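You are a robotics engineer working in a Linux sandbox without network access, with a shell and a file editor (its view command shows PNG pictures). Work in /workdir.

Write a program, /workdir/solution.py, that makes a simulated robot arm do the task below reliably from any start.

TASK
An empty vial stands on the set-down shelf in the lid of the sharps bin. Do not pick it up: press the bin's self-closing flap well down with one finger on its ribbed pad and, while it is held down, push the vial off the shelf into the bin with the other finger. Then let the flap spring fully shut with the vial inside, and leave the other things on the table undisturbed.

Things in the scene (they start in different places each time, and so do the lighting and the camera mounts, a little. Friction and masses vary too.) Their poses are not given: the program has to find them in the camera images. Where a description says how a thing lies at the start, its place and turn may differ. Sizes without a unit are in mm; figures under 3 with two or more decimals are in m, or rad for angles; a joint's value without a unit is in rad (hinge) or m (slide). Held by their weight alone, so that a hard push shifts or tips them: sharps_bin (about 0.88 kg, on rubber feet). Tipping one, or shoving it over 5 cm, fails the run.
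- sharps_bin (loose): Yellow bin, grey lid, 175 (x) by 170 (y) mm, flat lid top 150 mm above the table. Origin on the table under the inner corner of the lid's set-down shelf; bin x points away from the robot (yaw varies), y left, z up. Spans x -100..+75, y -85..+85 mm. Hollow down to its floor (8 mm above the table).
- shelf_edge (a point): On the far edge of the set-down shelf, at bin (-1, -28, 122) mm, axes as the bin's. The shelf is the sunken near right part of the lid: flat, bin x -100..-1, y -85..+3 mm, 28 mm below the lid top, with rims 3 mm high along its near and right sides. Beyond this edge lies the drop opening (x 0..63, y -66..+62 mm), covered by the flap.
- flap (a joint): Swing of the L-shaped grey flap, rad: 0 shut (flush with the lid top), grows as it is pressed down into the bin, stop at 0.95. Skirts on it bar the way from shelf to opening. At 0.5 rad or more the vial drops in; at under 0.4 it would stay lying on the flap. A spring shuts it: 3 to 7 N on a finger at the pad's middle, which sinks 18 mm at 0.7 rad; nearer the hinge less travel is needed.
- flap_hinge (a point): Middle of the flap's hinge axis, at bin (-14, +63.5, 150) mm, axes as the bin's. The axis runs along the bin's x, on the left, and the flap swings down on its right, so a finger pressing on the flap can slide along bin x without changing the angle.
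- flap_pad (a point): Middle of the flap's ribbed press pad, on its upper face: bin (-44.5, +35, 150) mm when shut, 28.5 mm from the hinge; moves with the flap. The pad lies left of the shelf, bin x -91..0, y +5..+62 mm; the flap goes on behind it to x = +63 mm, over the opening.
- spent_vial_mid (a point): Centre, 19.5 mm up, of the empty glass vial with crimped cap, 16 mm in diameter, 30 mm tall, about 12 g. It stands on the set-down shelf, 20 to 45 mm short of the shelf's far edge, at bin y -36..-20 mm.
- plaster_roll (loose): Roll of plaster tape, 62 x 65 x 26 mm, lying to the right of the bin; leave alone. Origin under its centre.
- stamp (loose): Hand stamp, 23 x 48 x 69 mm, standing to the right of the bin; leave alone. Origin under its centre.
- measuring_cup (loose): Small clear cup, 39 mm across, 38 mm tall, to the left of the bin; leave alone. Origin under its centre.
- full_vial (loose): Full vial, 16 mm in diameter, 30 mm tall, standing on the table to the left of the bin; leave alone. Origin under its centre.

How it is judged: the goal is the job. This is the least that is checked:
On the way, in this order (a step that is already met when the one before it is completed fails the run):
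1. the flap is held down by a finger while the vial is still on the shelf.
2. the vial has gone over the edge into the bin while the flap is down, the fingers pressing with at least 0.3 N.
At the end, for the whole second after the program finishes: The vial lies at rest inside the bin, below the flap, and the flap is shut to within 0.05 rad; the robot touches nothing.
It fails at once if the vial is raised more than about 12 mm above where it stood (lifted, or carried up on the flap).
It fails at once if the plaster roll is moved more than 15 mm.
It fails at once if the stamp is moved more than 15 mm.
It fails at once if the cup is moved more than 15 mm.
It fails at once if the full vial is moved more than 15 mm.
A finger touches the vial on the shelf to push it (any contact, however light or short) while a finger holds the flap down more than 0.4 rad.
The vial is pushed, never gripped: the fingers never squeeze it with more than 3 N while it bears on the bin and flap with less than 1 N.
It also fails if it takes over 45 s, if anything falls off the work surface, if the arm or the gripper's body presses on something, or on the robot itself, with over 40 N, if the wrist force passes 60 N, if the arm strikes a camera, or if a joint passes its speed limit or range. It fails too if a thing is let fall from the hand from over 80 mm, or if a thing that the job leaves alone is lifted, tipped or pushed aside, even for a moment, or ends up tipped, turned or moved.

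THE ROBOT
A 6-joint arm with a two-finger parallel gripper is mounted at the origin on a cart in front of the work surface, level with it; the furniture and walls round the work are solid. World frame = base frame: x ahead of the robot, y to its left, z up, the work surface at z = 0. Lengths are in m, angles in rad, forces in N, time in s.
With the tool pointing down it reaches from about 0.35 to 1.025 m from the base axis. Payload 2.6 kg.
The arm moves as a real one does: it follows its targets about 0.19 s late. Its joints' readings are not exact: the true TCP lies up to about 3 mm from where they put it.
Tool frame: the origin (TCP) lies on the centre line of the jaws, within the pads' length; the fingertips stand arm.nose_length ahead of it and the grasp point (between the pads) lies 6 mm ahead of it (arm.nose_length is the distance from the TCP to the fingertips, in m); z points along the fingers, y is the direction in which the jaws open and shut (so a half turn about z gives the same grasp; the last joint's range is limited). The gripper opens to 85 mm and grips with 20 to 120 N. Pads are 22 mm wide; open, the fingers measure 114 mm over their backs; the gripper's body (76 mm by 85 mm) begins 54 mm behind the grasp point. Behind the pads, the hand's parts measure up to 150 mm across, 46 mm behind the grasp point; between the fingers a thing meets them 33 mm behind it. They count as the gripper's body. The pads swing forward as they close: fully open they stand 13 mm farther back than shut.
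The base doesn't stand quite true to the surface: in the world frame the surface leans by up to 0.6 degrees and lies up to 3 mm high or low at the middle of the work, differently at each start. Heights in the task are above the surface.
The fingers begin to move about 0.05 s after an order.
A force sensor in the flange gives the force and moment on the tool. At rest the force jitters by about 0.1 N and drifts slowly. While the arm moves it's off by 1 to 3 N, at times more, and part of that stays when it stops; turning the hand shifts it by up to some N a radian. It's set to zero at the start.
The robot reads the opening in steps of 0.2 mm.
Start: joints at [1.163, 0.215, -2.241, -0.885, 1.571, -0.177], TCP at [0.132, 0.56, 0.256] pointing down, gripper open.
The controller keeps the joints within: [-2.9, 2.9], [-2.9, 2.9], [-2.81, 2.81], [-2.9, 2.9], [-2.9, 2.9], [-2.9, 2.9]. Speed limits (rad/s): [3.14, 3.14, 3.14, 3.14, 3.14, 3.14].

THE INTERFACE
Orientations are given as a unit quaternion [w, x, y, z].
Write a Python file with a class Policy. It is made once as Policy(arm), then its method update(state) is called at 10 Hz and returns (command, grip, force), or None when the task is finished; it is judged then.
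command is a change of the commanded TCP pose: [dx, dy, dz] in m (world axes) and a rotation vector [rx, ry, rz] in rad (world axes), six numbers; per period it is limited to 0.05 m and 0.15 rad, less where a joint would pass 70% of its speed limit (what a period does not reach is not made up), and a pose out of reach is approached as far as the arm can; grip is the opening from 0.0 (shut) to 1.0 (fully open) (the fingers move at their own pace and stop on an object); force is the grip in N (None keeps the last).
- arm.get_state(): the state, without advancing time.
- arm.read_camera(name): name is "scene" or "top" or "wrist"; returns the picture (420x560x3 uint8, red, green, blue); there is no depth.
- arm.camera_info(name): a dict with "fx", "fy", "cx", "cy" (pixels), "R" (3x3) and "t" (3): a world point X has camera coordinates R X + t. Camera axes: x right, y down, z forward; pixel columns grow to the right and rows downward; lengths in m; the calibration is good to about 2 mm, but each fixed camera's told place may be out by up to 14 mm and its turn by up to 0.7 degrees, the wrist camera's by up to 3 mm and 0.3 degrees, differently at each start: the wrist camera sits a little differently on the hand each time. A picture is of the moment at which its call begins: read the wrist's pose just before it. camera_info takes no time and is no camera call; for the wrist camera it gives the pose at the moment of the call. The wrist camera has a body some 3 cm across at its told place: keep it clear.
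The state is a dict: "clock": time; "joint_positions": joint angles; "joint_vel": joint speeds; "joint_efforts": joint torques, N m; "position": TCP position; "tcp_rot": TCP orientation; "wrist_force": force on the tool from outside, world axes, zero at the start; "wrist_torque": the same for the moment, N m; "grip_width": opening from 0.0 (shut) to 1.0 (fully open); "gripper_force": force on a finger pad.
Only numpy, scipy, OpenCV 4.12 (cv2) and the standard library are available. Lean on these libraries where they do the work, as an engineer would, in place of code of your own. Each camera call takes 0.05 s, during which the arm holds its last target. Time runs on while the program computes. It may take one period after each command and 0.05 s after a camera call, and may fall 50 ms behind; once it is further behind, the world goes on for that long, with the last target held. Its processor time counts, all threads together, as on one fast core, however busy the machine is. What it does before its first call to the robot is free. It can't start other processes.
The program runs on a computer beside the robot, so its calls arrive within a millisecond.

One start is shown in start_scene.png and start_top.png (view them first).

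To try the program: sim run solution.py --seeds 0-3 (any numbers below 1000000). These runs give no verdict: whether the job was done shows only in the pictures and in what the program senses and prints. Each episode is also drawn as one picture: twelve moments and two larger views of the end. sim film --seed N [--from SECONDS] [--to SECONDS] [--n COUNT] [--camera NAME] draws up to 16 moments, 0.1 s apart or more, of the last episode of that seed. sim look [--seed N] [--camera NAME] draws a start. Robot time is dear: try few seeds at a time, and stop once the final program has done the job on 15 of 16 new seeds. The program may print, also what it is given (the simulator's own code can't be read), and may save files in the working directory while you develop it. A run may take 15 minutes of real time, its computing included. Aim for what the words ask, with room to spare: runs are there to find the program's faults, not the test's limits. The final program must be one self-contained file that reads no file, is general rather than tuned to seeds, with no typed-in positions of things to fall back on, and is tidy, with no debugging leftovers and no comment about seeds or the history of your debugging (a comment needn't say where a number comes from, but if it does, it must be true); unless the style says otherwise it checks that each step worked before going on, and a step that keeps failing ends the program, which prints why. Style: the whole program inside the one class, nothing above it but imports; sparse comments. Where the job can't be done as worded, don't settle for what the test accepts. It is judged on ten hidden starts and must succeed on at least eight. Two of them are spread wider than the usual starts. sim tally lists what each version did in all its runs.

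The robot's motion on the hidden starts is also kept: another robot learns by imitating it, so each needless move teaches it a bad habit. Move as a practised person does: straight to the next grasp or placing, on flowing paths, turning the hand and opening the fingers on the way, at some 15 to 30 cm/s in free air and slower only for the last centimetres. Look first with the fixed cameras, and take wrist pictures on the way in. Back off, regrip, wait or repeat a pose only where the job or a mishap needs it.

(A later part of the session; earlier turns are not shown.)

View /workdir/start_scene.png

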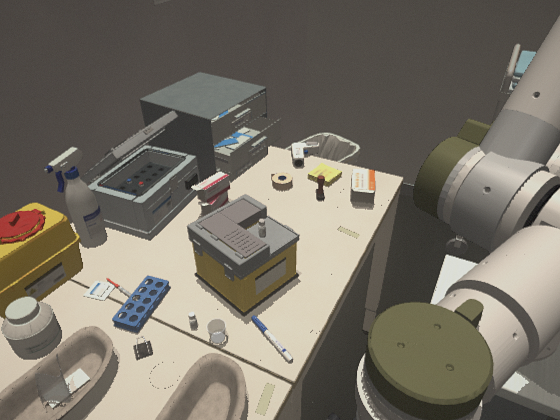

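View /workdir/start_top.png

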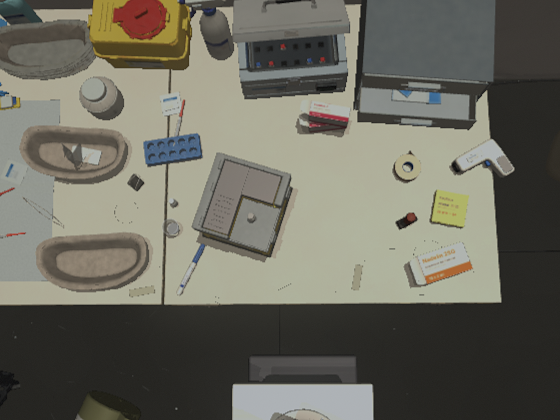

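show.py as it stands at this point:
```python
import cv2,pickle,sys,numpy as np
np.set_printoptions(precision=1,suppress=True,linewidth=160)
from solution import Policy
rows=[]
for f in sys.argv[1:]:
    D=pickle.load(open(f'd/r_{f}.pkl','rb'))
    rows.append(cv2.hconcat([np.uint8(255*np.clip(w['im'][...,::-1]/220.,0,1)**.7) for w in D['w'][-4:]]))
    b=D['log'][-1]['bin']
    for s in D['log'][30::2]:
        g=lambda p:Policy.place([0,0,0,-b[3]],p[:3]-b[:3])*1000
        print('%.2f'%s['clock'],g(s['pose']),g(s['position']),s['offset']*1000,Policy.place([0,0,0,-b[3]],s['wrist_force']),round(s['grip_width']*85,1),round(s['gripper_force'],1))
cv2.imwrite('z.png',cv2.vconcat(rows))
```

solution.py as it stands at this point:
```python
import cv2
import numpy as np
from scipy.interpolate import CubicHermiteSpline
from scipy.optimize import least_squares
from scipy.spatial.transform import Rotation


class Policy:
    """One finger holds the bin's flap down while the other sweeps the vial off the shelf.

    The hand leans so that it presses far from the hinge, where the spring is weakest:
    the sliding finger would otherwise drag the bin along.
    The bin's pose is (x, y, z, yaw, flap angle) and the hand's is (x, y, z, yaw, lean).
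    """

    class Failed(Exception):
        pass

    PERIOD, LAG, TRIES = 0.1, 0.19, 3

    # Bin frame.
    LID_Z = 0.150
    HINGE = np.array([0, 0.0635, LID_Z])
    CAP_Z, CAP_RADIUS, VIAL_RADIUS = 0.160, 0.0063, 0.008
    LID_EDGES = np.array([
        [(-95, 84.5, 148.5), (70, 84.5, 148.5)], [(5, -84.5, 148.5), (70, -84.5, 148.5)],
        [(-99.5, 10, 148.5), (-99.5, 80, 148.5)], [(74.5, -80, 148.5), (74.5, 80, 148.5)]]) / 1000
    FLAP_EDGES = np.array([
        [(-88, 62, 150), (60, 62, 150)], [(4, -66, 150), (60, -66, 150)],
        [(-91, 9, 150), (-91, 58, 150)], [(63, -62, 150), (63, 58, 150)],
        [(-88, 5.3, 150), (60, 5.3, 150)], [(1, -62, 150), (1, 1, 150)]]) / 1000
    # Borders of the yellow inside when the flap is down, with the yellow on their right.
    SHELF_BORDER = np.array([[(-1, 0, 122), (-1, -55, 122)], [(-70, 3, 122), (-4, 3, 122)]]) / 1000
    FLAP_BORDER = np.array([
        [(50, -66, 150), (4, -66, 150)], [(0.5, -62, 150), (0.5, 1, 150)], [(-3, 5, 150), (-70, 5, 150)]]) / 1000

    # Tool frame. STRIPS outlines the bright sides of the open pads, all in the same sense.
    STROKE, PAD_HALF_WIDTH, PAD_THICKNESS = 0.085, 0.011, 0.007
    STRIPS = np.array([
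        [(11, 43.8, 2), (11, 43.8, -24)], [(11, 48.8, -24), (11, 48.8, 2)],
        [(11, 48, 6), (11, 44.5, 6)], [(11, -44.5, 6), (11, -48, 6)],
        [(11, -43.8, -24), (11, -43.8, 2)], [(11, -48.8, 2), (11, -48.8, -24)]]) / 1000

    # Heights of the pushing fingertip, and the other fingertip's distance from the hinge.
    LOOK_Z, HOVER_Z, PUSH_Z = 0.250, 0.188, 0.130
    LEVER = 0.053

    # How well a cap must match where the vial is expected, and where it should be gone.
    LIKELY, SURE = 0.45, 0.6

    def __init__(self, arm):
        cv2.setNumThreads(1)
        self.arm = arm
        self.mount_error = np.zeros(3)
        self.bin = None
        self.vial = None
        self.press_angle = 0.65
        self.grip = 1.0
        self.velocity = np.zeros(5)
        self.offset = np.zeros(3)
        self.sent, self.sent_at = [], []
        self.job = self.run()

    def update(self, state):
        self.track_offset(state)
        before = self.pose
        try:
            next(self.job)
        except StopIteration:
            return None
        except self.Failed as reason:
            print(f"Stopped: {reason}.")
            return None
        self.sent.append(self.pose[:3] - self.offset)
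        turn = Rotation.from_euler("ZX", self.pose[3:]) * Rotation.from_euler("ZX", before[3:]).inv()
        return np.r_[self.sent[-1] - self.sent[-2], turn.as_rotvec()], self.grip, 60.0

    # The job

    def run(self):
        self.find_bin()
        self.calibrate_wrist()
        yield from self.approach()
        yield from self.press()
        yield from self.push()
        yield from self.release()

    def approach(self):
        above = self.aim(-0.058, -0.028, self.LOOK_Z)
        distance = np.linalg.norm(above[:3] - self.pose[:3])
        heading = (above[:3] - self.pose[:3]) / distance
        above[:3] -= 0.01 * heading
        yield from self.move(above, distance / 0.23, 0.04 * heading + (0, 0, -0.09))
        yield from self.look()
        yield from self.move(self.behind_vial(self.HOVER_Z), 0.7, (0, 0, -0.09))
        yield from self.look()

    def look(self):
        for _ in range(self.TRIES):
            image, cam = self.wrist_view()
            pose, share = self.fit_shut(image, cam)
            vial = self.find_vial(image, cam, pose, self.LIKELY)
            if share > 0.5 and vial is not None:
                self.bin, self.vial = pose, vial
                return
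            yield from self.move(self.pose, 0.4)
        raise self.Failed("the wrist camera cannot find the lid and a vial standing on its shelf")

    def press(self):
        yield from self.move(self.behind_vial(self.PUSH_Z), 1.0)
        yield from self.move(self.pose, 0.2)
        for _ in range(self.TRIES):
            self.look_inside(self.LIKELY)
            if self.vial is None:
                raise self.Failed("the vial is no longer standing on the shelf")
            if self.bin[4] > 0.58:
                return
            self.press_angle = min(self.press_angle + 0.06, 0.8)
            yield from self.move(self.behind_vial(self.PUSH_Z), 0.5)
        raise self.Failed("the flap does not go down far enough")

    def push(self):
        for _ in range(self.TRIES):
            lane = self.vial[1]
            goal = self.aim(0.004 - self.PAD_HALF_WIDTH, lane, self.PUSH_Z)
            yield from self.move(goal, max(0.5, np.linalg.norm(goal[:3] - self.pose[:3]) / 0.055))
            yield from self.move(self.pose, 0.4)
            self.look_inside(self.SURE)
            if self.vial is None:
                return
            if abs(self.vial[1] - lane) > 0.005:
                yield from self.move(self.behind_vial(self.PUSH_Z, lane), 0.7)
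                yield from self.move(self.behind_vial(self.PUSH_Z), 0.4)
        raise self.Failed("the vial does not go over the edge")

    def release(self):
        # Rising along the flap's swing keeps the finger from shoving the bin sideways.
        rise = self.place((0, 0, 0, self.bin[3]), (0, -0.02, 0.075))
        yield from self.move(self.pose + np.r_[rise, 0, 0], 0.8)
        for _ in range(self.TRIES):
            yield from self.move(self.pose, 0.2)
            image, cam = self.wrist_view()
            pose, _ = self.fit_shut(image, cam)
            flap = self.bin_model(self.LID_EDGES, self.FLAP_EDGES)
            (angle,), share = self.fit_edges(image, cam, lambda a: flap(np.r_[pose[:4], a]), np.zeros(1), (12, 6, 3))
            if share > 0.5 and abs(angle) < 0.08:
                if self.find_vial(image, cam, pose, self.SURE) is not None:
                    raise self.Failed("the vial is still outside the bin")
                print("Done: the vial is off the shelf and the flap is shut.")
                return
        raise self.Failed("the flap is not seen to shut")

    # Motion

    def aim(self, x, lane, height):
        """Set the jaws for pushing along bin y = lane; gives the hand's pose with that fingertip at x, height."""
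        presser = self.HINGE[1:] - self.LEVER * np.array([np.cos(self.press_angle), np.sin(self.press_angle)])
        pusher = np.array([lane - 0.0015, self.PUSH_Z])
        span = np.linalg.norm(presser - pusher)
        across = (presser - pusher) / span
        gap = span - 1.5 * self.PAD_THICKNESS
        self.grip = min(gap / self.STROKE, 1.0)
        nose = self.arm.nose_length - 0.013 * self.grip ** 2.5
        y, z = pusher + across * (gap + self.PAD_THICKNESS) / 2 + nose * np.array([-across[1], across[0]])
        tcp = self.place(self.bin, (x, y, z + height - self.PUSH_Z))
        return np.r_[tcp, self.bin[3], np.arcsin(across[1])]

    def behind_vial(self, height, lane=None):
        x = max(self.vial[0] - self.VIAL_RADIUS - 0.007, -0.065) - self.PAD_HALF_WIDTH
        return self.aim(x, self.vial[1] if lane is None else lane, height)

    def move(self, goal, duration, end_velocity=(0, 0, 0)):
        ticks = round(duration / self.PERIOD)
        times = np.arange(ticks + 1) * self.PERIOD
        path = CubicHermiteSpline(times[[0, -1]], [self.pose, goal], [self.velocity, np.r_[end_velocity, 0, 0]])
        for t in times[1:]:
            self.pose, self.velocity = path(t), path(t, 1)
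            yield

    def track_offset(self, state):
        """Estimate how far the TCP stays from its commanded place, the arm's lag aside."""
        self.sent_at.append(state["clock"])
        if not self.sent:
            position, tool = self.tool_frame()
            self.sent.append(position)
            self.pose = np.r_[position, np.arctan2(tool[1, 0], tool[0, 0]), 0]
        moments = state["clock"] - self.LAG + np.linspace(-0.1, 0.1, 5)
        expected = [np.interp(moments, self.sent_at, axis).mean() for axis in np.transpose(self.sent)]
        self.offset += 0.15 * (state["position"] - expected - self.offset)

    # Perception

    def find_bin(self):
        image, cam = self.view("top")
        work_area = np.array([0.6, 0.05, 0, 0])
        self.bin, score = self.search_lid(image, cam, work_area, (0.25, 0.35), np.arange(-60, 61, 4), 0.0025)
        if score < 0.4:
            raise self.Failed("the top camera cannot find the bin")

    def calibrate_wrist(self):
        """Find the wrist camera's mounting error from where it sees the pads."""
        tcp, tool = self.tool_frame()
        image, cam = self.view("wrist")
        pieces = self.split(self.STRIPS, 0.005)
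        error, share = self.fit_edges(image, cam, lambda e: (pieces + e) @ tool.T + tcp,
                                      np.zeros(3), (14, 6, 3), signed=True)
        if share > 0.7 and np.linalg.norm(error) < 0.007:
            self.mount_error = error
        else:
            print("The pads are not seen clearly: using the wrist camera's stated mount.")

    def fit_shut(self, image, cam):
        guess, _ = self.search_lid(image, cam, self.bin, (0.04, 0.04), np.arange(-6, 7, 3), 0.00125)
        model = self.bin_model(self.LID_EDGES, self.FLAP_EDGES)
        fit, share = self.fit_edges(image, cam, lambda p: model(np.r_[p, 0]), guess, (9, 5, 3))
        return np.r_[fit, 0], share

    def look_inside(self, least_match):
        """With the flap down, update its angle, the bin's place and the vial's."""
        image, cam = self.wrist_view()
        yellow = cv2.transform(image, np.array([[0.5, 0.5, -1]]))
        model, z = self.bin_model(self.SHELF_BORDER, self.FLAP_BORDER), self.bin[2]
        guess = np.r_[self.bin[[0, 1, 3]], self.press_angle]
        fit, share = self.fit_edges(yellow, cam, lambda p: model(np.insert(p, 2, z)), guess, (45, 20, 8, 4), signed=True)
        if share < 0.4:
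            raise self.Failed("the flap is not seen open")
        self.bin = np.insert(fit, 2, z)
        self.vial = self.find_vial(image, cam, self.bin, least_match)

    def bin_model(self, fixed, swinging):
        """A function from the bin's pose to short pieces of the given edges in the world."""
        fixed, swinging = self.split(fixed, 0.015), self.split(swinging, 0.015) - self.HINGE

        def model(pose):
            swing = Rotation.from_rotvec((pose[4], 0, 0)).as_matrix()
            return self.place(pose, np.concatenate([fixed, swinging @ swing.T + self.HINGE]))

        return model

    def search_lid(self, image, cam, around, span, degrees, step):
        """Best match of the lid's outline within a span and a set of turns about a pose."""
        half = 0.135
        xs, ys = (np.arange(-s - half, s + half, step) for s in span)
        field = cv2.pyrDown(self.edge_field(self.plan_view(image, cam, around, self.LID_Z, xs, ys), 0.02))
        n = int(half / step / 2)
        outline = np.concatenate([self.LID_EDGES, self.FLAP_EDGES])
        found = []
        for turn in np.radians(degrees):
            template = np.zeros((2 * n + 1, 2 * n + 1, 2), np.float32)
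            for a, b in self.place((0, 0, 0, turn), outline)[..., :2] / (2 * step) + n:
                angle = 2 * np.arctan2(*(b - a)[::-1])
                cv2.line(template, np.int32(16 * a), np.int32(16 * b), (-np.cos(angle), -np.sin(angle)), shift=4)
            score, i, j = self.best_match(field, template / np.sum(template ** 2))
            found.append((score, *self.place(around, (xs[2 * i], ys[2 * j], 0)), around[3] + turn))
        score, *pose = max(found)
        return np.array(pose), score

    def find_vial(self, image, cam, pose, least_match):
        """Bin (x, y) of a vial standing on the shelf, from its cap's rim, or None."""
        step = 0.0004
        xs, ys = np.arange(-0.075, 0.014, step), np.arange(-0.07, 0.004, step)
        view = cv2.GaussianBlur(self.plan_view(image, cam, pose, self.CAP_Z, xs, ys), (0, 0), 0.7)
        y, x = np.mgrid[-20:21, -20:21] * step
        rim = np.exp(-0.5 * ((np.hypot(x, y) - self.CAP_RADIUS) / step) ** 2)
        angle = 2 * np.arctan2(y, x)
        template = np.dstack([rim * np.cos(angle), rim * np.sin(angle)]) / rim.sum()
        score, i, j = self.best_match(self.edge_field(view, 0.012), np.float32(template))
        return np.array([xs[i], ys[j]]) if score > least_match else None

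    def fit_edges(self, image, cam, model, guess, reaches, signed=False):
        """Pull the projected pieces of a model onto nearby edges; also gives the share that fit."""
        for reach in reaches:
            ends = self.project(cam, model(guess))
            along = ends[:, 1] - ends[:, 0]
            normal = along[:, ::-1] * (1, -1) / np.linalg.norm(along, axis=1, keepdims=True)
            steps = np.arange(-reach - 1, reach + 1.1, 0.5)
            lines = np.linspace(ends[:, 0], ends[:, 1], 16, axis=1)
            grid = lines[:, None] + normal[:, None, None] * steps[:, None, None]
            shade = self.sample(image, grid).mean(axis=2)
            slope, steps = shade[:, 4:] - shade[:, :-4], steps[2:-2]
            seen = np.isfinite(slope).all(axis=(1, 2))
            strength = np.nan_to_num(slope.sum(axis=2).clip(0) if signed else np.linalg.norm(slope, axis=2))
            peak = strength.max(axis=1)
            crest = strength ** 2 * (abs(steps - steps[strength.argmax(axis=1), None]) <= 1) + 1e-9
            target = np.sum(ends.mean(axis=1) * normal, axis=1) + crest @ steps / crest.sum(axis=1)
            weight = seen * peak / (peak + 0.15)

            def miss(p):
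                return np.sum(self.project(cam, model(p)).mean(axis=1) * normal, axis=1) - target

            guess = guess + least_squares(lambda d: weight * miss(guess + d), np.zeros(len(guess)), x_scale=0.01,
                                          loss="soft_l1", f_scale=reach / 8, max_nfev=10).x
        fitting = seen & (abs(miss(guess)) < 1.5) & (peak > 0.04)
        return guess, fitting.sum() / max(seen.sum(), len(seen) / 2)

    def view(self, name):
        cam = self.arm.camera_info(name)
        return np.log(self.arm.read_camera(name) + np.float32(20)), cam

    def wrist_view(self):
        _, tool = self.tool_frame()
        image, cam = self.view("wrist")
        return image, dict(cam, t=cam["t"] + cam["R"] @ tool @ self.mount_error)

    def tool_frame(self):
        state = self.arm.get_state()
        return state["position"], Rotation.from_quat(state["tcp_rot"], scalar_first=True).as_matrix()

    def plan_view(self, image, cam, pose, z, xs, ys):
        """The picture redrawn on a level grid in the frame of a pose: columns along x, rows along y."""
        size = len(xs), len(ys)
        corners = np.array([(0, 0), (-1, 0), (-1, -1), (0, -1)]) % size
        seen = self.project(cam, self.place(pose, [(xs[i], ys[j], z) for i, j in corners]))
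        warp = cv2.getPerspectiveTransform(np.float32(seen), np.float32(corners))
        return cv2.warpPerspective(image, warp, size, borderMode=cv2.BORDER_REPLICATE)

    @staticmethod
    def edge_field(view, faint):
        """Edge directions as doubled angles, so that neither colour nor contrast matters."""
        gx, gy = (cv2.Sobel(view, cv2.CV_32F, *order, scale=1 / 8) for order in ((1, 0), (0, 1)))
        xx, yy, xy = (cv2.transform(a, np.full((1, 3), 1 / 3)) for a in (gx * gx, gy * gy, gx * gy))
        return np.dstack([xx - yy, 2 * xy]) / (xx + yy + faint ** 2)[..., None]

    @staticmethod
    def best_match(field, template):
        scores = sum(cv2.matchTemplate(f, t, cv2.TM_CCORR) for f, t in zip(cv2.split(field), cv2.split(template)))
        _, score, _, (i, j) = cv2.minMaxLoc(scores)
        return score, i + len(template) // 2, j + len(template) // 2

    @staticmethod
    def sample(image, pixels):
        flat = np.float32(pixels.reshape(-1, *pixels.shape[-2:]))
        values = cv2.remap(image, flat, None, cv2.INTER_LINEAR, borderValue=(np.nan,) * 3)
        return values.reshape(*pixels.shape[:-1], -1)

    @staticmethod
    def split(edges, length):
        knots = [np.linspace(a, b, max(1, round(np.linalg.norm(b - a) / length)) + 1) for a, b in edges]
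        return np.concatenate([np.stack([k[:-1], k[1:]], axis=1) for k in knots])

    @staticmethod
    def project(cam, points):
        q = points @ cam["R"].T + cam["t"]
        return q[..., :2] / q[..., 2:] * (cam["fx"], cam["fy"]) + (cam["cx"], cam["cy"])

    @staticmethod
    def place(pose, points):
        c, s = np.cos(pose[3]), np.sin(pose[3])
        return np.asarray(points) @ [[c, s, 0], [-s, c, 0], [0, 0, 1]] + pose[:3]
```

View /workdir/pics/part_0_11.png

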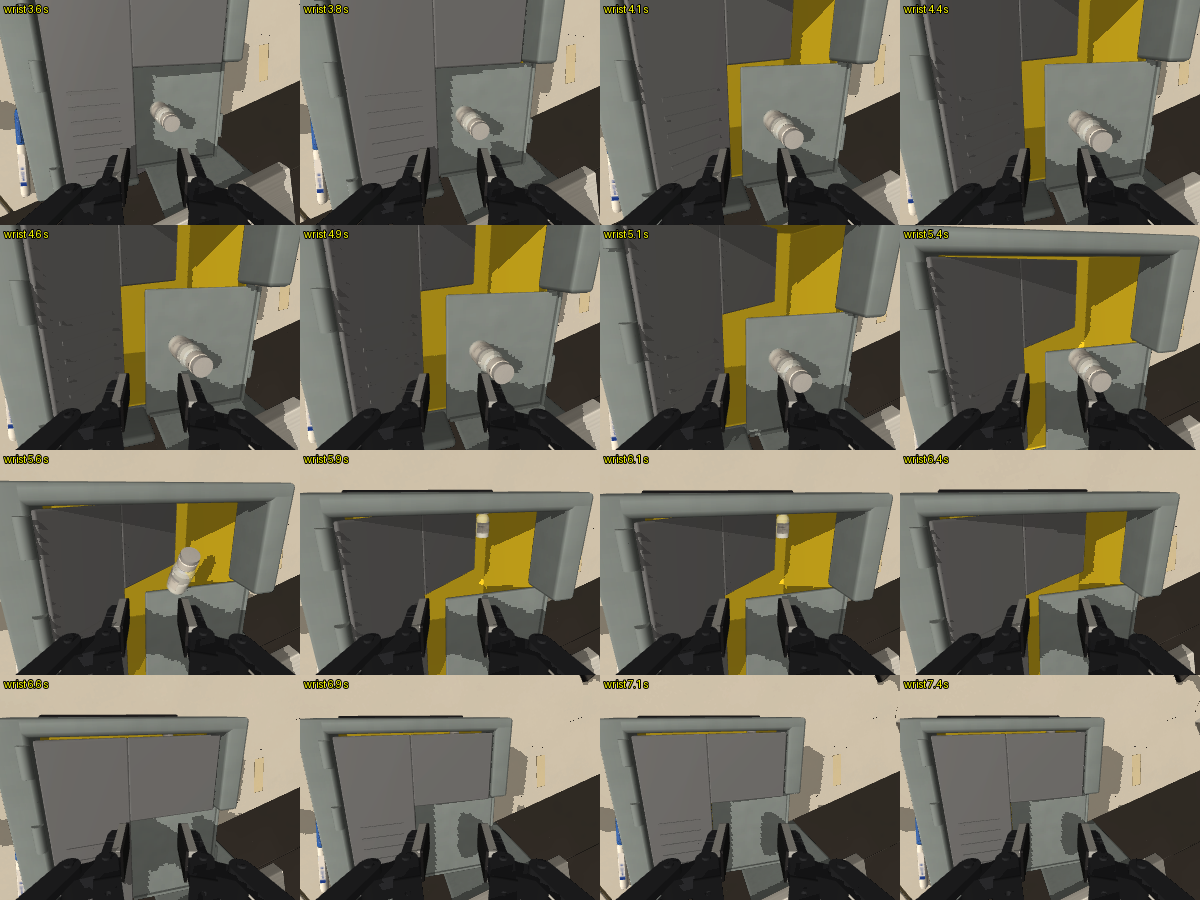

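```bash
cd /workdir; cat > edit.py <<'E'
s=open('solution.py').read()
def rep(a,b):
    global s
    assert s.count(a)==1,(a,s.count(a)); s=s.replace(a,b)
rep('LEVER = 0.053','LEVER = 0.050')
rep('self.press_angle = 0.65','self.press_angle = 0.70')
rep('min(self.press_angle + 0.06, 0.8)','min(self.press_angle + 0.05, 0.8)')
rep('if self.bin[4] > 0.58','if self.bin[4] > 0.56')
rep('''1.0)
        yield from self.move(self.pose, 0.2)''','''1.0)
        yield from self.move(self.pose, 0.1)''')
rep('''            yield from self.move(self.pose, 0.4)
            self.look_inside''','''            yield from self.move(self.pose, 0.3)
            self.look_inside''')
rep('lane - 0.0015','lane - 0.001')
rep('if score < 0.4:','if score < 0.35:')
rep('''        if share < 0.4:
            raise self.Failed("the flap is not seen open")
        self.bin = np.insert(fit, 2, z)
''','''        self.bin = np.insert(fit, 2, z) if share > 0.5 else np.r_[self.bin[:4], 0]
''')
rep('"""With the flap down, update its angle, the bin\'s place and the vial\'s."""','"""Update the flap\'s angle (zero unless it is seen open), the bin\'s place and the vial\'s."""')
rep('the flap does not go down far enough','the flap is not seen to go down far enough')
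open('solution.py','w').write(s)
E
python3 edit.py; mv d/r_* d/old; cat solution.py dev_tail.py > dev.py; sim run dev.py --seeds 20-24
(cat dev.py; cat <<'E'
Dev=Policy
class Policy(Dev):
    def push(s):
        s.vial=s.vial+(0,-0.013)
        yield from s.move(s.behind_vial(s.PUSH_Z),0.5)
        yield from super().push()
E
) > fault.py; sim run fault.py --seeds 25
```

```text
seed 20: ran (8.54 s, 0.39 s of it while the program computed)
  peaks (forces smoothed over 0.04 s; joint_speed as a share of its limit): {'wrist_N': 5.35, 'joint_speed': 0.22}
  printed:
    top (array([0.51, 0.1 , 0.  , 0.  ]), 0.6277294158935547)
    0.00 fit [ 0.0014  0.     -0.0009] 1.0
    2.89 fit [ 0.5116  0.1107 -0.001   0.0135] 0.7
          vial [-0.035 -0.036] 0.9
    3.64 fit [ 0.5117  0.1102 -0.0012  0.0202] 0.67
          vial [-0.0354 -0.0352] 0.9
    4.79 fit [0.5123 0.1103 0.0213 0.7057] 1.0
          vial [-0.0362 -0.0356] 0.89
    6.14 fit [0.515  0.1117 0.0195 0.6779] 0.94
          vial None 0.33
    7.19 fit [ 0.5148  0.1115 -0.0007  0.011 ] 0.73
    7.19 fit [0.0013] 0.71
          vial None 0.33
    Done: the vial is off the shelf and the flap is shut.
    d/r_510_100.pkl
seed 21: ran (9.15 s, 0.5 s of it while the program computed)
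  peaks (forces smoothed over 0.04 s; joint_speed as a share of its limit): {'wrist_N': 5.35, 'joint_speed': 0.2}
  printed:
    top (array([ 0.645 ,  0.03  ,  0.    , -0.2793]), 0.6474531292915344)
    0.00 fit [ 0.0021 -0.0002 -0.0006] 1.0
    3.54 fit [ 0.6291  0.0172 -0.0005 -0.2773] 0.84
          vial [-0.0302 -0.0208] 0.88
    4.29 fit [ 0.629   0.0169 -0.0005 -0.283 ] 0.87
          vial [-0.0302 -0.0204] 0.87
    5.44 fit [ 0.6289  0.0178 -0.2788  0.663 ] 0.95
          vial [-0.0306 -0.0212] 0.88
    6.69 fit [ 0.6339  0.0186 -0.292   0.6561] 0.89
          vial None 0.31
    7.74 fit [ 0.6339  0.018  -0.001  -0.3006] 0.68
    7.74 fit [0.0059] 0.66
          vial None 0.3
    Done: the vial is off the shelf and the flap is shut.
    d/r_645_30.pkl
seed 22: ran (9.07 s, 0.33 s of it while the program computed)
  peaks (forces smoothed over 0.04 s; joint_speed as a share of its limit): {'wrist_N': 5.89, 'joint_speed': 0.24}
  printed:
    top (array([ 0.58  , -0.02  ,  0.    ,  0.0698]), 0.6250016689300537)
    0.00 fit [0.     0.0003 0.001 ] 1.0
    3.42 fit [ 0.5841 -0.0136 -0.003   0.1065] 0.9
          vial [-0.033  -0.0208] 0.72
    4.17 fit [ 0.5845 -0.0136 -0.0025  0.1157] 0.87
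          vial [-0.0338 -0.0204] 0.82
    5.33 fit [ 0.5846 -0.0127  0.1209  0.7291] 0.95
          vial [-0.0346 -0.0212] 0.95
    6.67 fit [ 0.5858 -0.0126  0.124   0.7148] 0.94
          vial None 0.3
    7.72 fit [ 0.5849 -0.0111 -0.0031  0.1111] 0.68
    7.72 fit [0.0099] 0.56
          vial None 0.37
    Done: the vial is off the shelf and the flap is shut.
    d/r_580_-19.pkl
seed 23: ran (8.62 s, 0.27 s of it while the program computed)
  peaks (forces smoothed over 0.04 s; joint_speed as a share of its limit): {'wrist_N': 5.68, 'joint_speed': 0.2}
  printed:
    top (array([ 0.625 ,  0.095 ,  0.    , -0.2793]), 0.6618531346321106)
    0.00 fit [ 0.0006  0.0001 -0.0022] 1.0
    3.07 fit [ 0.6234  0.1038 -0.0001 -0.2756] 0.88
          vial [-0.0286 -0.0232] 0.85
    3.82 fit [ 0.6245  0.1035  0.0012 -0.2685] 0.82
          vial [-0.0298 -0.0224] 0.82
    4.97 fit [ 0.6248  0.1041 -0.2663  0.6647] 1.0
          vial [-0.0302 -0.0232] 0.74
    6.22 fit [ 0.6255  0.104  -0.2609  0.6773] 0.94
          vial None 0.35
    7.27 fit [ 0.625   0.1031  0.0011 -0.268 ] 0.79
    7.27 fit [0.0091] 0.75
          vial None 0.3
    Done: the vial is off the shelf and the flap is shut.
    d/r_625_95.pkl
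seed 24: ran (8.95 s)
  peaks (forces smoothed over 0.04 s; joint_speed as a share of its limit): {'wrist_N': 5.68, 'joint_speed': 0.24}
  printed:
    top (array([ 0.61 , -0.085,  0.   ,  0.   ]), 0.7532808780670166)
    0.00 fit [ 0.0033 -0.0023  0.0012] 1.0
    3.40 fit [ 0.6211 -0.1014 -0.0015  0.0126] 0.98
          vial [-0.0314 -0.028 ] 0.9
    4.15 fit [ 0.621  -0.1016 -0.0012  0.0145] 0.93
          vial [-0.0322 -0.0276] 0.84
    5.30 fit [ 0.6211 -0.1013  0.0143  0.6911] 1.0
          vial [-0.0322 -0.028 ] 0.92
    6.55 fit [ 0.6221 -0.1011  0.0193  0.7184] 1.0
          vial None 0.4
    7.60 fit [ 0.6208 -0.1004 -0.0015  0.0135] 0.71
    7.60 fit [0.0026] 0.7
          vial None 0.36
    Done: the vial is off the shelf and the flap is shut.
    d/r_610_-84.pkl
seed 20 drawn, picture: /workdir/pics/film_14_20.png
seed 21 drawn, picture: /workdir/pics/film_14_21.png
seed 22 drawn, picture: /workdir/pics/film_14_22.png
seed 23 drawn, picture: /workdir/pics/film_14_23.png
seed 24 drawn, picture: /workdir/pics/film_14_24.png
5 run
seed 25: ran (9.25 s)
  peaks (forces smoothed over 0.04 s; joint_speed as a share of its limit): {'wrist_N': 5.85, 'joint_speed': 0.28}
  printed:
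    top (array([ 0.455 , -0.045 ,  0.    , -0.0698]), 0.6673499941825867)
    0.00 fit [-0.0001 -0.0019 -0.0001] 1.0
    2.90 fit [ 0.4671 -0.0411  0.0004 -0.0924] 0.92
          vial [-0.0438 -0.034 ] 0.77
    3.65 fit [ 0.4682 -0.0413  0.0008 -0.0844] 0.92
          vial [-0.0454 -0.0332] 0.77
    4.80 fit [ 0.4676 -0.0412 -0.0837  0.707 ] 1.0
          vial [-0.0454 -0.034 ] 0.81
    6.85 fit [ 0.4662 -0.0347 -0.0953  0.6204] 0.76
          vial None 0.46
    7.90 fit [ 0.4659 -0.0354 -0.0002 -0.1118] 0.62
    7.90 fit [0.0019] 0.69
          vial [-0.0466 -0.0324] 0.88
    Stopped: the vial is still outside the bin.
    d/r_455_-44.pkl
seed 25 drawn, picture: /workdir/pics/film_15_25.png
1 run
```

```bash
cd /workdir; python3 show.py 510_100 645_30 580_-19 625_95 610_-84 455_-44 > log.txt; tail -28 log.txt; python3 -c "
import cv2;a=cv2.imread('z.png');cv2.imwrite('z.png',cv2.resize(a,None,fx=.7,fy=.7,interpolation=cv2.INTER_AREA))"
```

View /workdir/z.png

```text
6.90 [ -8.   -8.8 183.6] [ -8.7   1.7 148.5] [0.2 1.4 3.7] [ 3.7 -1.1 -1.7] 45.0 1.3
7.10 [ -8.  -15.7 209.3] [ -7.7  -3.3 172.2] [0.2 2.  3.7] [1.6 3.3 0.9] 45.0 0.4
7.30 [ -8.  -18.8 221.1] [ -7.2 -10.4 199. ] [0.4 2.5 4. ] [ 3.5  2.6 -1.5] 45.0 0.0
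7.50 [ -8.  -18.8 221.1] [ -7.2 -16.6 217.3] [0.6 2.8 4.1] [ 2.4  2.4 -0.7] 45.0 0.0
3.15 [-69.3  -8.5 238.4] [-72.4  -2.7 265. ] [0.7 0.7 4.7] [-0.3  1.2 -0.1] 51.0 0.0
3.35 [-68.5  -9.  220.7] [-69.3  -8.4 248.1] [1.  0.5 5.1] [-0.3  0.5  0.7] 51.0 0.0
3.55 [-68.4  -8.8 202.8] [-67.6 -10.1 229.9] [1.2 0.2 5.4] [-0.3 -0.1  0. ] 51.0 0.0
3.80 [-68.4  -8.8 185.3] [-67.4 -10.  207.9] [ 1.5 -0.2  5.6] [-0.4  1.4 -1.4] 50.3 0.0
4.00 [-68.5  -8.9 169.6] [-66.3 -10.  193.7] [ 1.9 -0.5  6.1] [ 0.2  1.8 -0.7] 50.3 0.0
4.20 [-68.6  -8.9 156.9] [-66.4 -10.  176.8] [ 2.4 -0.8  6.1] [-0.7  0.4  4.4] 50.3 1.4
4.40 [-68.7  -9.  148.4] [-66.2  -9.6 162.8] [ 2.9 -1.   6.2] [0.  3.2 5.2] 50.3 1.8
4.60 [-68.8  -9.  145.3] [-66.5  -9.8 152.4] [ 3.4 -1.2  6.3] [0.1 1.7 5. ] 50.3 1.7
4.80 [-68.8  -9.8 145. ] [-68.9  -9.6 144.7] [ 3.5 -1.4  6. ] [1.8 0.6 4.5] 50.3 1.8
5.05 [-69.1 -14.3 143.6] [-71.8  -8.7 141. ] [ 2.8 -1.3  5. ] [ 1.2 -2.5  1.8] 63.7 1.9
5.25 [-69.3 -17.1 142.6] [-71.3  -8.8 140.1] [ 2.3 -0.5  4. ] [-2.6  0.9  5.1] 63.8 1.8
5.45 [-64.6 -17.1 142.6] [-70.7 -13.6 139.6] [2.  0.2 3.2] [0.3 1.3 3.2] 63.8 1.4
5.65 [-52.6 -16.9 142.6] [-71.3 -15.2 138.2] [1.3 0.7 2.2] [-1.9  1.5  4.2] 63.8 1.4
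5.85 [-37.1 -16.8 142.6] [-59.9 -17.6 140. ] [0.7 0.7 1.5] [-4.   0.   2.2] 63.8 1.3
6.05 [-21.6 -16.6 142.6] [-43.8 -18.  141.7] [0.8 0.3 1.3] [-4.1  0.4  1.4] 63.8 1.3
6.25 [ -9.7 -16.4 142.6] [-27.9 -16.7 142.2] [0.9 0.3 1.2] [-2.8  0.2  2.2] 63.8 1.4
6.45 [ -4.9 -16.4 142.6] [-14.6 -15.9 142.4] [1.  0.4 1.2] [-2.9 -0.6  2.4] 63.8 1.4
6.65 [ -4.9 -16.4 142.6] [ -7.1 -15.8 142.6] [0.9 0.6 1.2] [-3.1 -1.1  2.1] 63.8 1.4
6.85 [ -4.9 -17.3 145.8] [ -5.5 -15.8 142.5] [0.8 0.8 1.1] [-3.6 -0.4  3.1] 63.8 1.4
7.10 [ -4.9 -22.7 166.3] [ -5.3 -16.3 143.8] [0.7 0.9 1. ] [-1.6 -2.8  0. ] 63.8 1.3
7.30 [ -4.9 -30.1 193.9] [ -4.8 -18.5 157.9] [0.8 1.3 1.3] [ 0.3 -0.7  0.6] 63.8 0.8
7.50 [ -4.9 -35.5 214.4] [ -4.6 -24.4 182.8] [0.9 1.8 1.7] [-0.5  2.  -0.6] 63.8 0.0
7.70 [ -4.9 -36.4 217.6] [ -4.4 -31.  206.7] [1.1 2.4 1.9] [ 0.5  0.3 -0.9] 63.8 0.0
7.90 [ -4.9 -36.4 217.6] [ -4.7 -34.8 216.4] [1.2 2.7 1.9] [-0.2  0.9  0.6] 63.8 0.0
```

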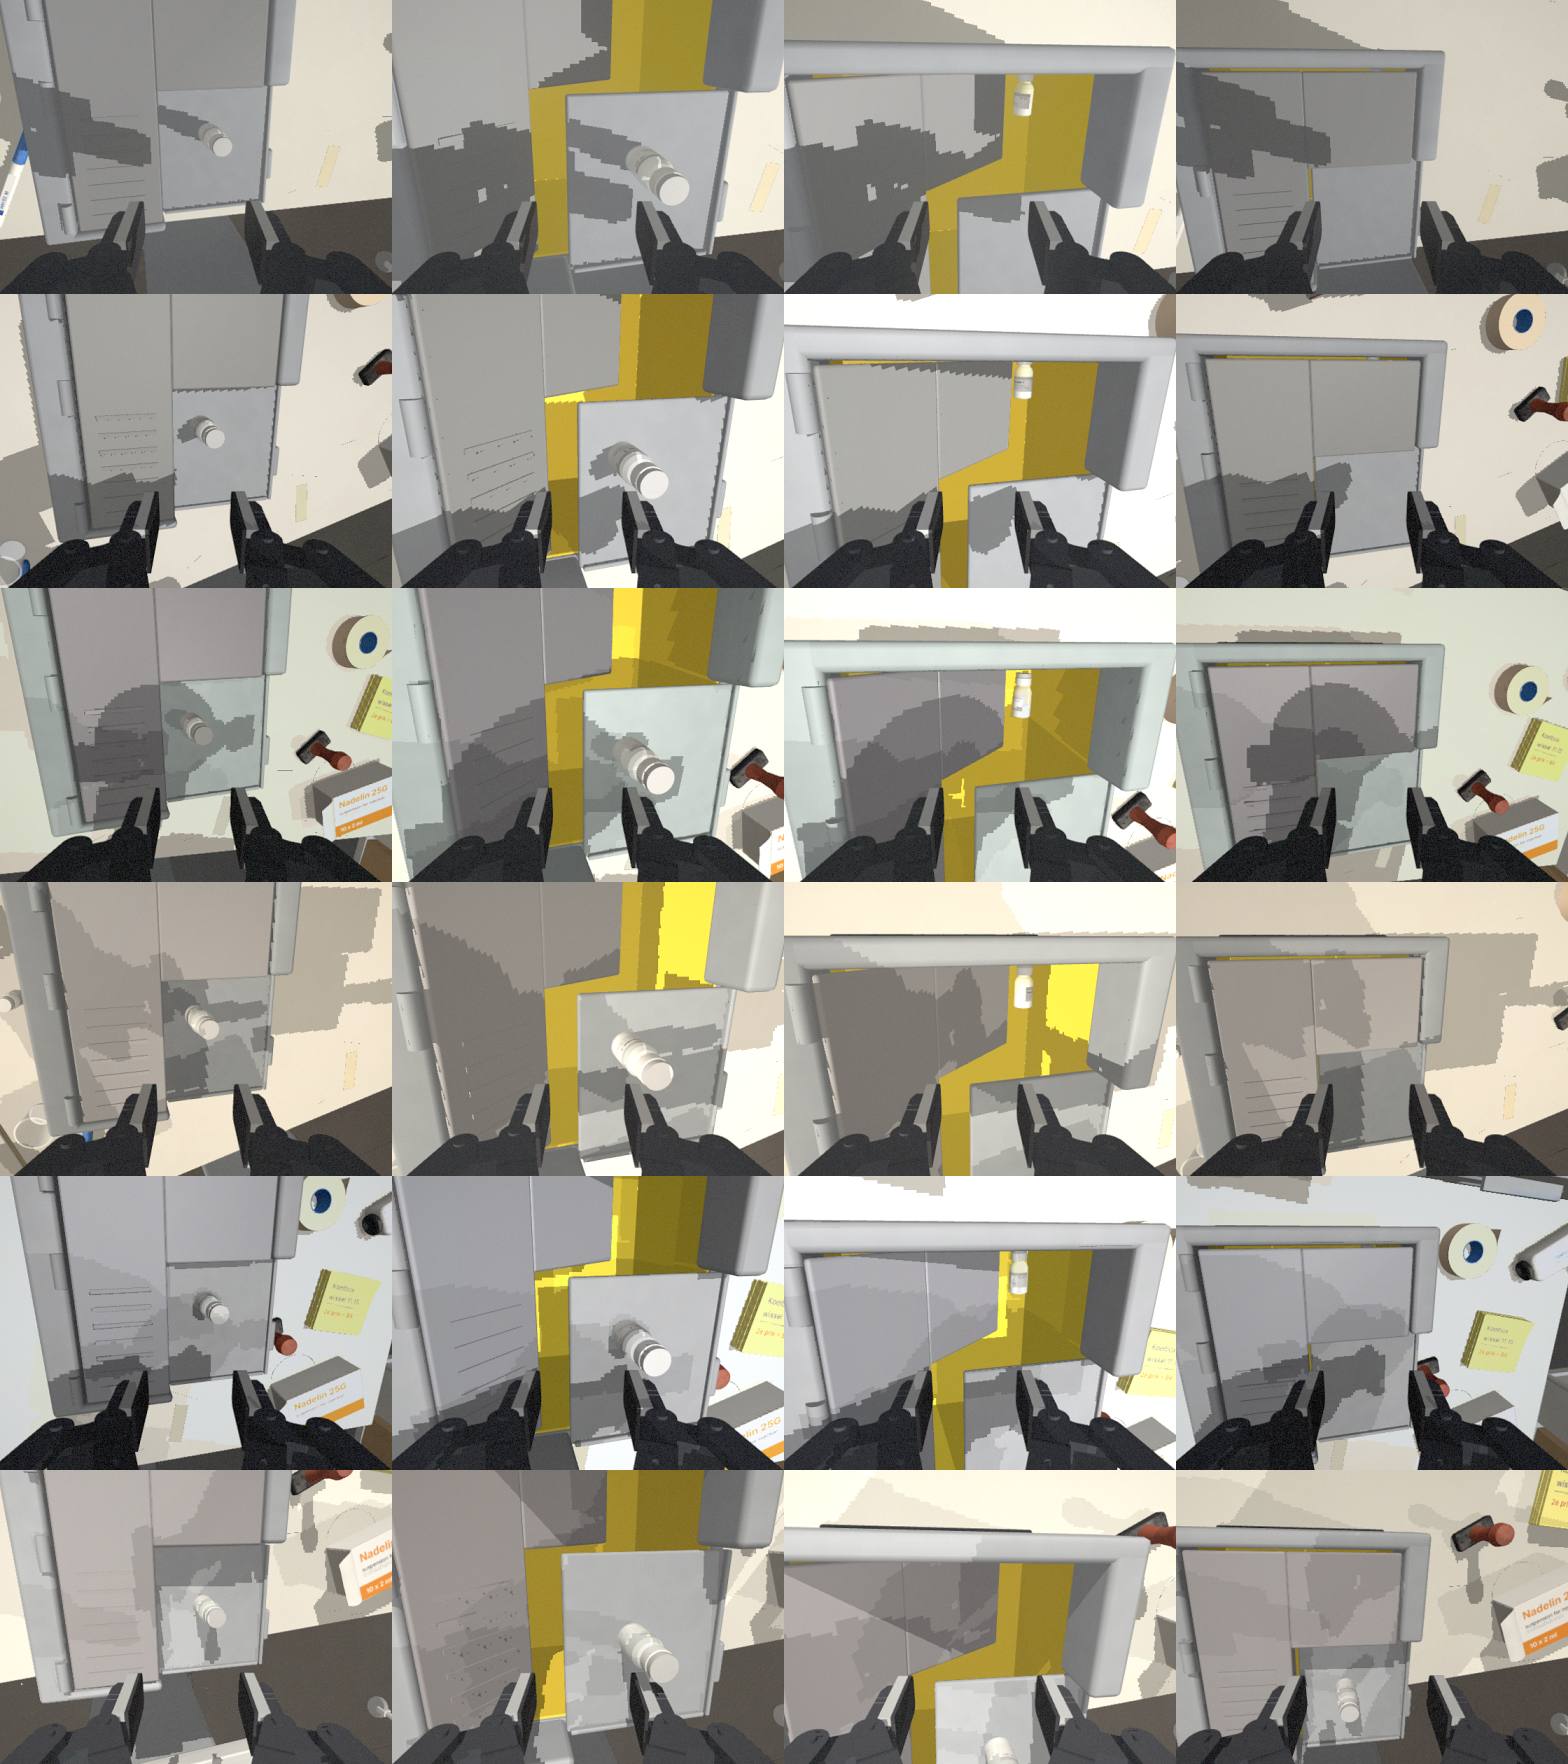

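```bash
cd /workdir; cat > edit.py <<'E'
s=open('solution.py').read()
def rep(a,b):
    global s
    assert s.count(a)==1,(a,s.count(a)); s=s.replace(a,b)
rep('LEVER = 0.050','LEVER = 0.052')
rep('self.press_angle = 0.70','self.press_angle = 0.67')
rep('''        yield from self.approach()
        yield from self.press()
        yield from self.push()
        yield from self.release()
''','''        yield from self.approach()
        for _ in range(self.TRIES):
            yield from self.press()
            yield from self.push()
            yield from self.release()
            if self.vial is None:
                print("Done: the vial is off the shelf and the flap is shut.")
                return
            yield from self.move(self.behind_vial(self.HOVER_Z + 0.02), 0.7, (0, 0, -0.05))
        raise self.Failed("the finger keeps missing the vial")
''')
rep('''        yield from self.look()
        yield from self.move(self.behind_vial(self.HOVER_Z), 0.7, (0, 0, -0.09))
        yield from self.look()
''','''        yield from self.look()
        yield from self.move(self.behind_vial(self.HOVER_Z), 0.7, (0, 0, -0.09))
''')
rep('''    def press(self):
''','''    def press(self):
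        yield from self.look()
''')
a=s.index('    def push(self)');b=s.index('    # Motion')
s=s[:a]+'''    def push(self):
        """Sweep past the shelf's edge, and on again if the bin gave way and the vial is still ahead."""
        for _ in range(self.TRIES + 1):
            lane = self.vial[1]
            goal = self.aim(0.004 - self.PAD_HALF_WIDTH, lane, self.PUSH_Z)
            yield from self.move(goal, max(0.5, np.linalg.norm(goal[:3] - self.pose[:3]) / 0.055))
            yield from self.move(self.pose, 0.3)
            self.look_inside(self.SURE)
            if self.vial is None:
                return
            hand_x = (self.pose[:2] - self.bin[:2]) @ (np.cos(self.bin[3]), np.sin(self.bin[3]))
            if self.vial[0] < hand_x + self.PAD_HALF_WIDTH:
                return
        raise self.Failed("the vial does not go over the edge")

    def release(self):
        # Rising along the flap's swing keeps the finger from shoving the bin sideways.
        rise = self.place((0, 0, 0, self.bin[3]), (0, -0.02, 0.075))
        yield from self.move(self.pose + np.r_[rise, 0, 0], 0.8)
        model = self.bin_model(self.LID_EDGES, self.FLAP_EDGES)
        for _ in range(self.TRIES):
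            yield from self.move(self.pose, 0.2)
            image, cam = self.wrist_view()
            pose, _ = self.fit_shut(image, cam)
            angle, share = self.fit_edges(image, cam, lambda a: model(np.r_[pose[:4], a]), np.zeros(1), (12, 6, 3))
            if share > 0.45 and abs(angle[0]) < 0.05:
                self.bin, self.vial = pose, self.find_vial(image, cam, pose, self.SURE)
                return
        raise self.Failed("the flap is not seen to shut")

'''+s[b:]
rep('''            lane = self.vial[1]
            goal = self.aim(0.004 - self.PAD_HALF_WIDTH, lane, self.PUSH_Z)''','''            goal = self.aim(0.004 - self.PAD_HALF_WIDTH, self.vial[1], self.PUSH_Z)''')
rep('def behind_vial(self, height, lane=None):','def behind_vial(self, height):')
rep('self.vial[1] if lane is None else lane','self.vial[1]')
open('solution.py','w').write(s)
E
python3 edit.py; mv d/r_* d/old; cat solution.py dev_tail.py > dev.py
(cat dev.py; cat <<'E'
Dev=Policy
class Policy(Dev):
    once=True
    def look(s):
        yield from super().look()
        if s.once: s.vial=s.vial+(0,-0.013)
    def push(s):
        if s.once: s.vial=s.vial+(0,-0.013)
        s.once=False
        yield from super().push()
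E
) > fault.py; sim run fault.py --seeds 25
(cat dev.py; cat <<'E'
Dev=Policy
class Policy(Dev):
    LEVER=.034
    def release(s):
        for k,_ in enumerate(super().release()):
            if 2<=k<=5: s.view('wrist')
            yield
E
) > fault2.py; sim run fault2.py --seeds 21
```

```text
seed 25: ran (13.47 s, 0.22 s of it while the program computed)
  peaks (forces smoothed over 0.04 s; joint_speed as a share of its limit): {'wrist_N': 5.32, 'joint_speed': 0.27}
  printed:
    top (array([ 0.455 , -0.045 ,  0.    , -0.0698]), 0.6673499941825867)
    0.00 fit [-0.0001 -0.0019 -0.0001] 1.0
    3.00 fit [ 0.4665 -0.041  -0.0001 -0.0918] 0.9
          vial [-0.0434 -0.034 ] 0.8
    3.84 fit [ 0.4681 -0.0415  0.001  -0.083 ] 0.92
          vial [-0.0454 -0.0332] 0.79
    5.07 fit [ 0.4675 -0.0414 -0.0847  0.6799] 1.0
          vial [-0.045  -0.0336] 0.82
    6.62 fit [ 0.4685 -0.0414 -0.0714  0.6658] 0.82
          vial None 0.42
    7.67 fit [ 0.4682 -0.0417 -0.0002 -0.0876] 0.64
    7.67 fit [0.0013] 0.62
          vial [-0.043  -0.0316] 0.84
    8.47 fit [ 0.4683 -0.0412  0.0008 -0.0836] 0.88
          vial [-0.0422 -0.0316] 0.83
    9.62 fit [ 0.4677 -0.0409 -0.0811  0.6247] 1.0
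          vial [-0.0422 -0.0324] 0.83
    11.07 fit [ 0.4685 -0.041  -0.0718  0.6612] 0.94
          vial None 0.36
    12.12 fit [ 0.4682 -0.0416 -0.0003 -0.0902] 0.73
    12.12 fit [0.0038] 0.75
          vial None 0.35
    Done: the vial is off the shelf and the flap is shut.
    d/r_455_-44.pkl
seed 25 drawn, picture: /workdir/pics/film_16_25.png
1 run
seed 21: ran (8.93 s, 0.08 s of it while the program computed)
  peaks (forces smoothed over 0.04 s; joint_speed as a share of its limit): {'wrist_N': 6.75, 'joint_speed': 0.22}
  printed:
    top (array([ 0.645 ,  0.03  ,  0.    , -0.2793]), 0.6474531292915344)
    0.00 fit [ 0.0021 -0.0002 -0.0006] 1.0
    3.10 fit [ 0.629   0.0166 -0.001  -0.2793] 0.89
          vial [-0.0302 -0.0204] 0.87
    3.85 fit [ 0.629   0.0167 -0.0003 -0.2796] 0.83
          vial [-0.0306 -0.02  ] 0.87
    5.00 fit [ 0.6288  0.0172 -0.2832  0.5948] 1.0
          vial [-0.0306 -0.0204] 0.88
    6.25 fit [ 0.6403  0.0189 -0.3145  0.5614] 0.89
          vial None 0.3
    7.50 fit [ 0.6402  0.0184 -0.0011 -0.3167] 0.77
    7.50 fit [-0.0065] 0.79
          vial None 0.38
    Done: the vial is off the shelf and the flap is shut.
    d/r_645_30.pkl
seed 21 drawn, picture: /workdir/pics/film_17_21.png
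1 run
```

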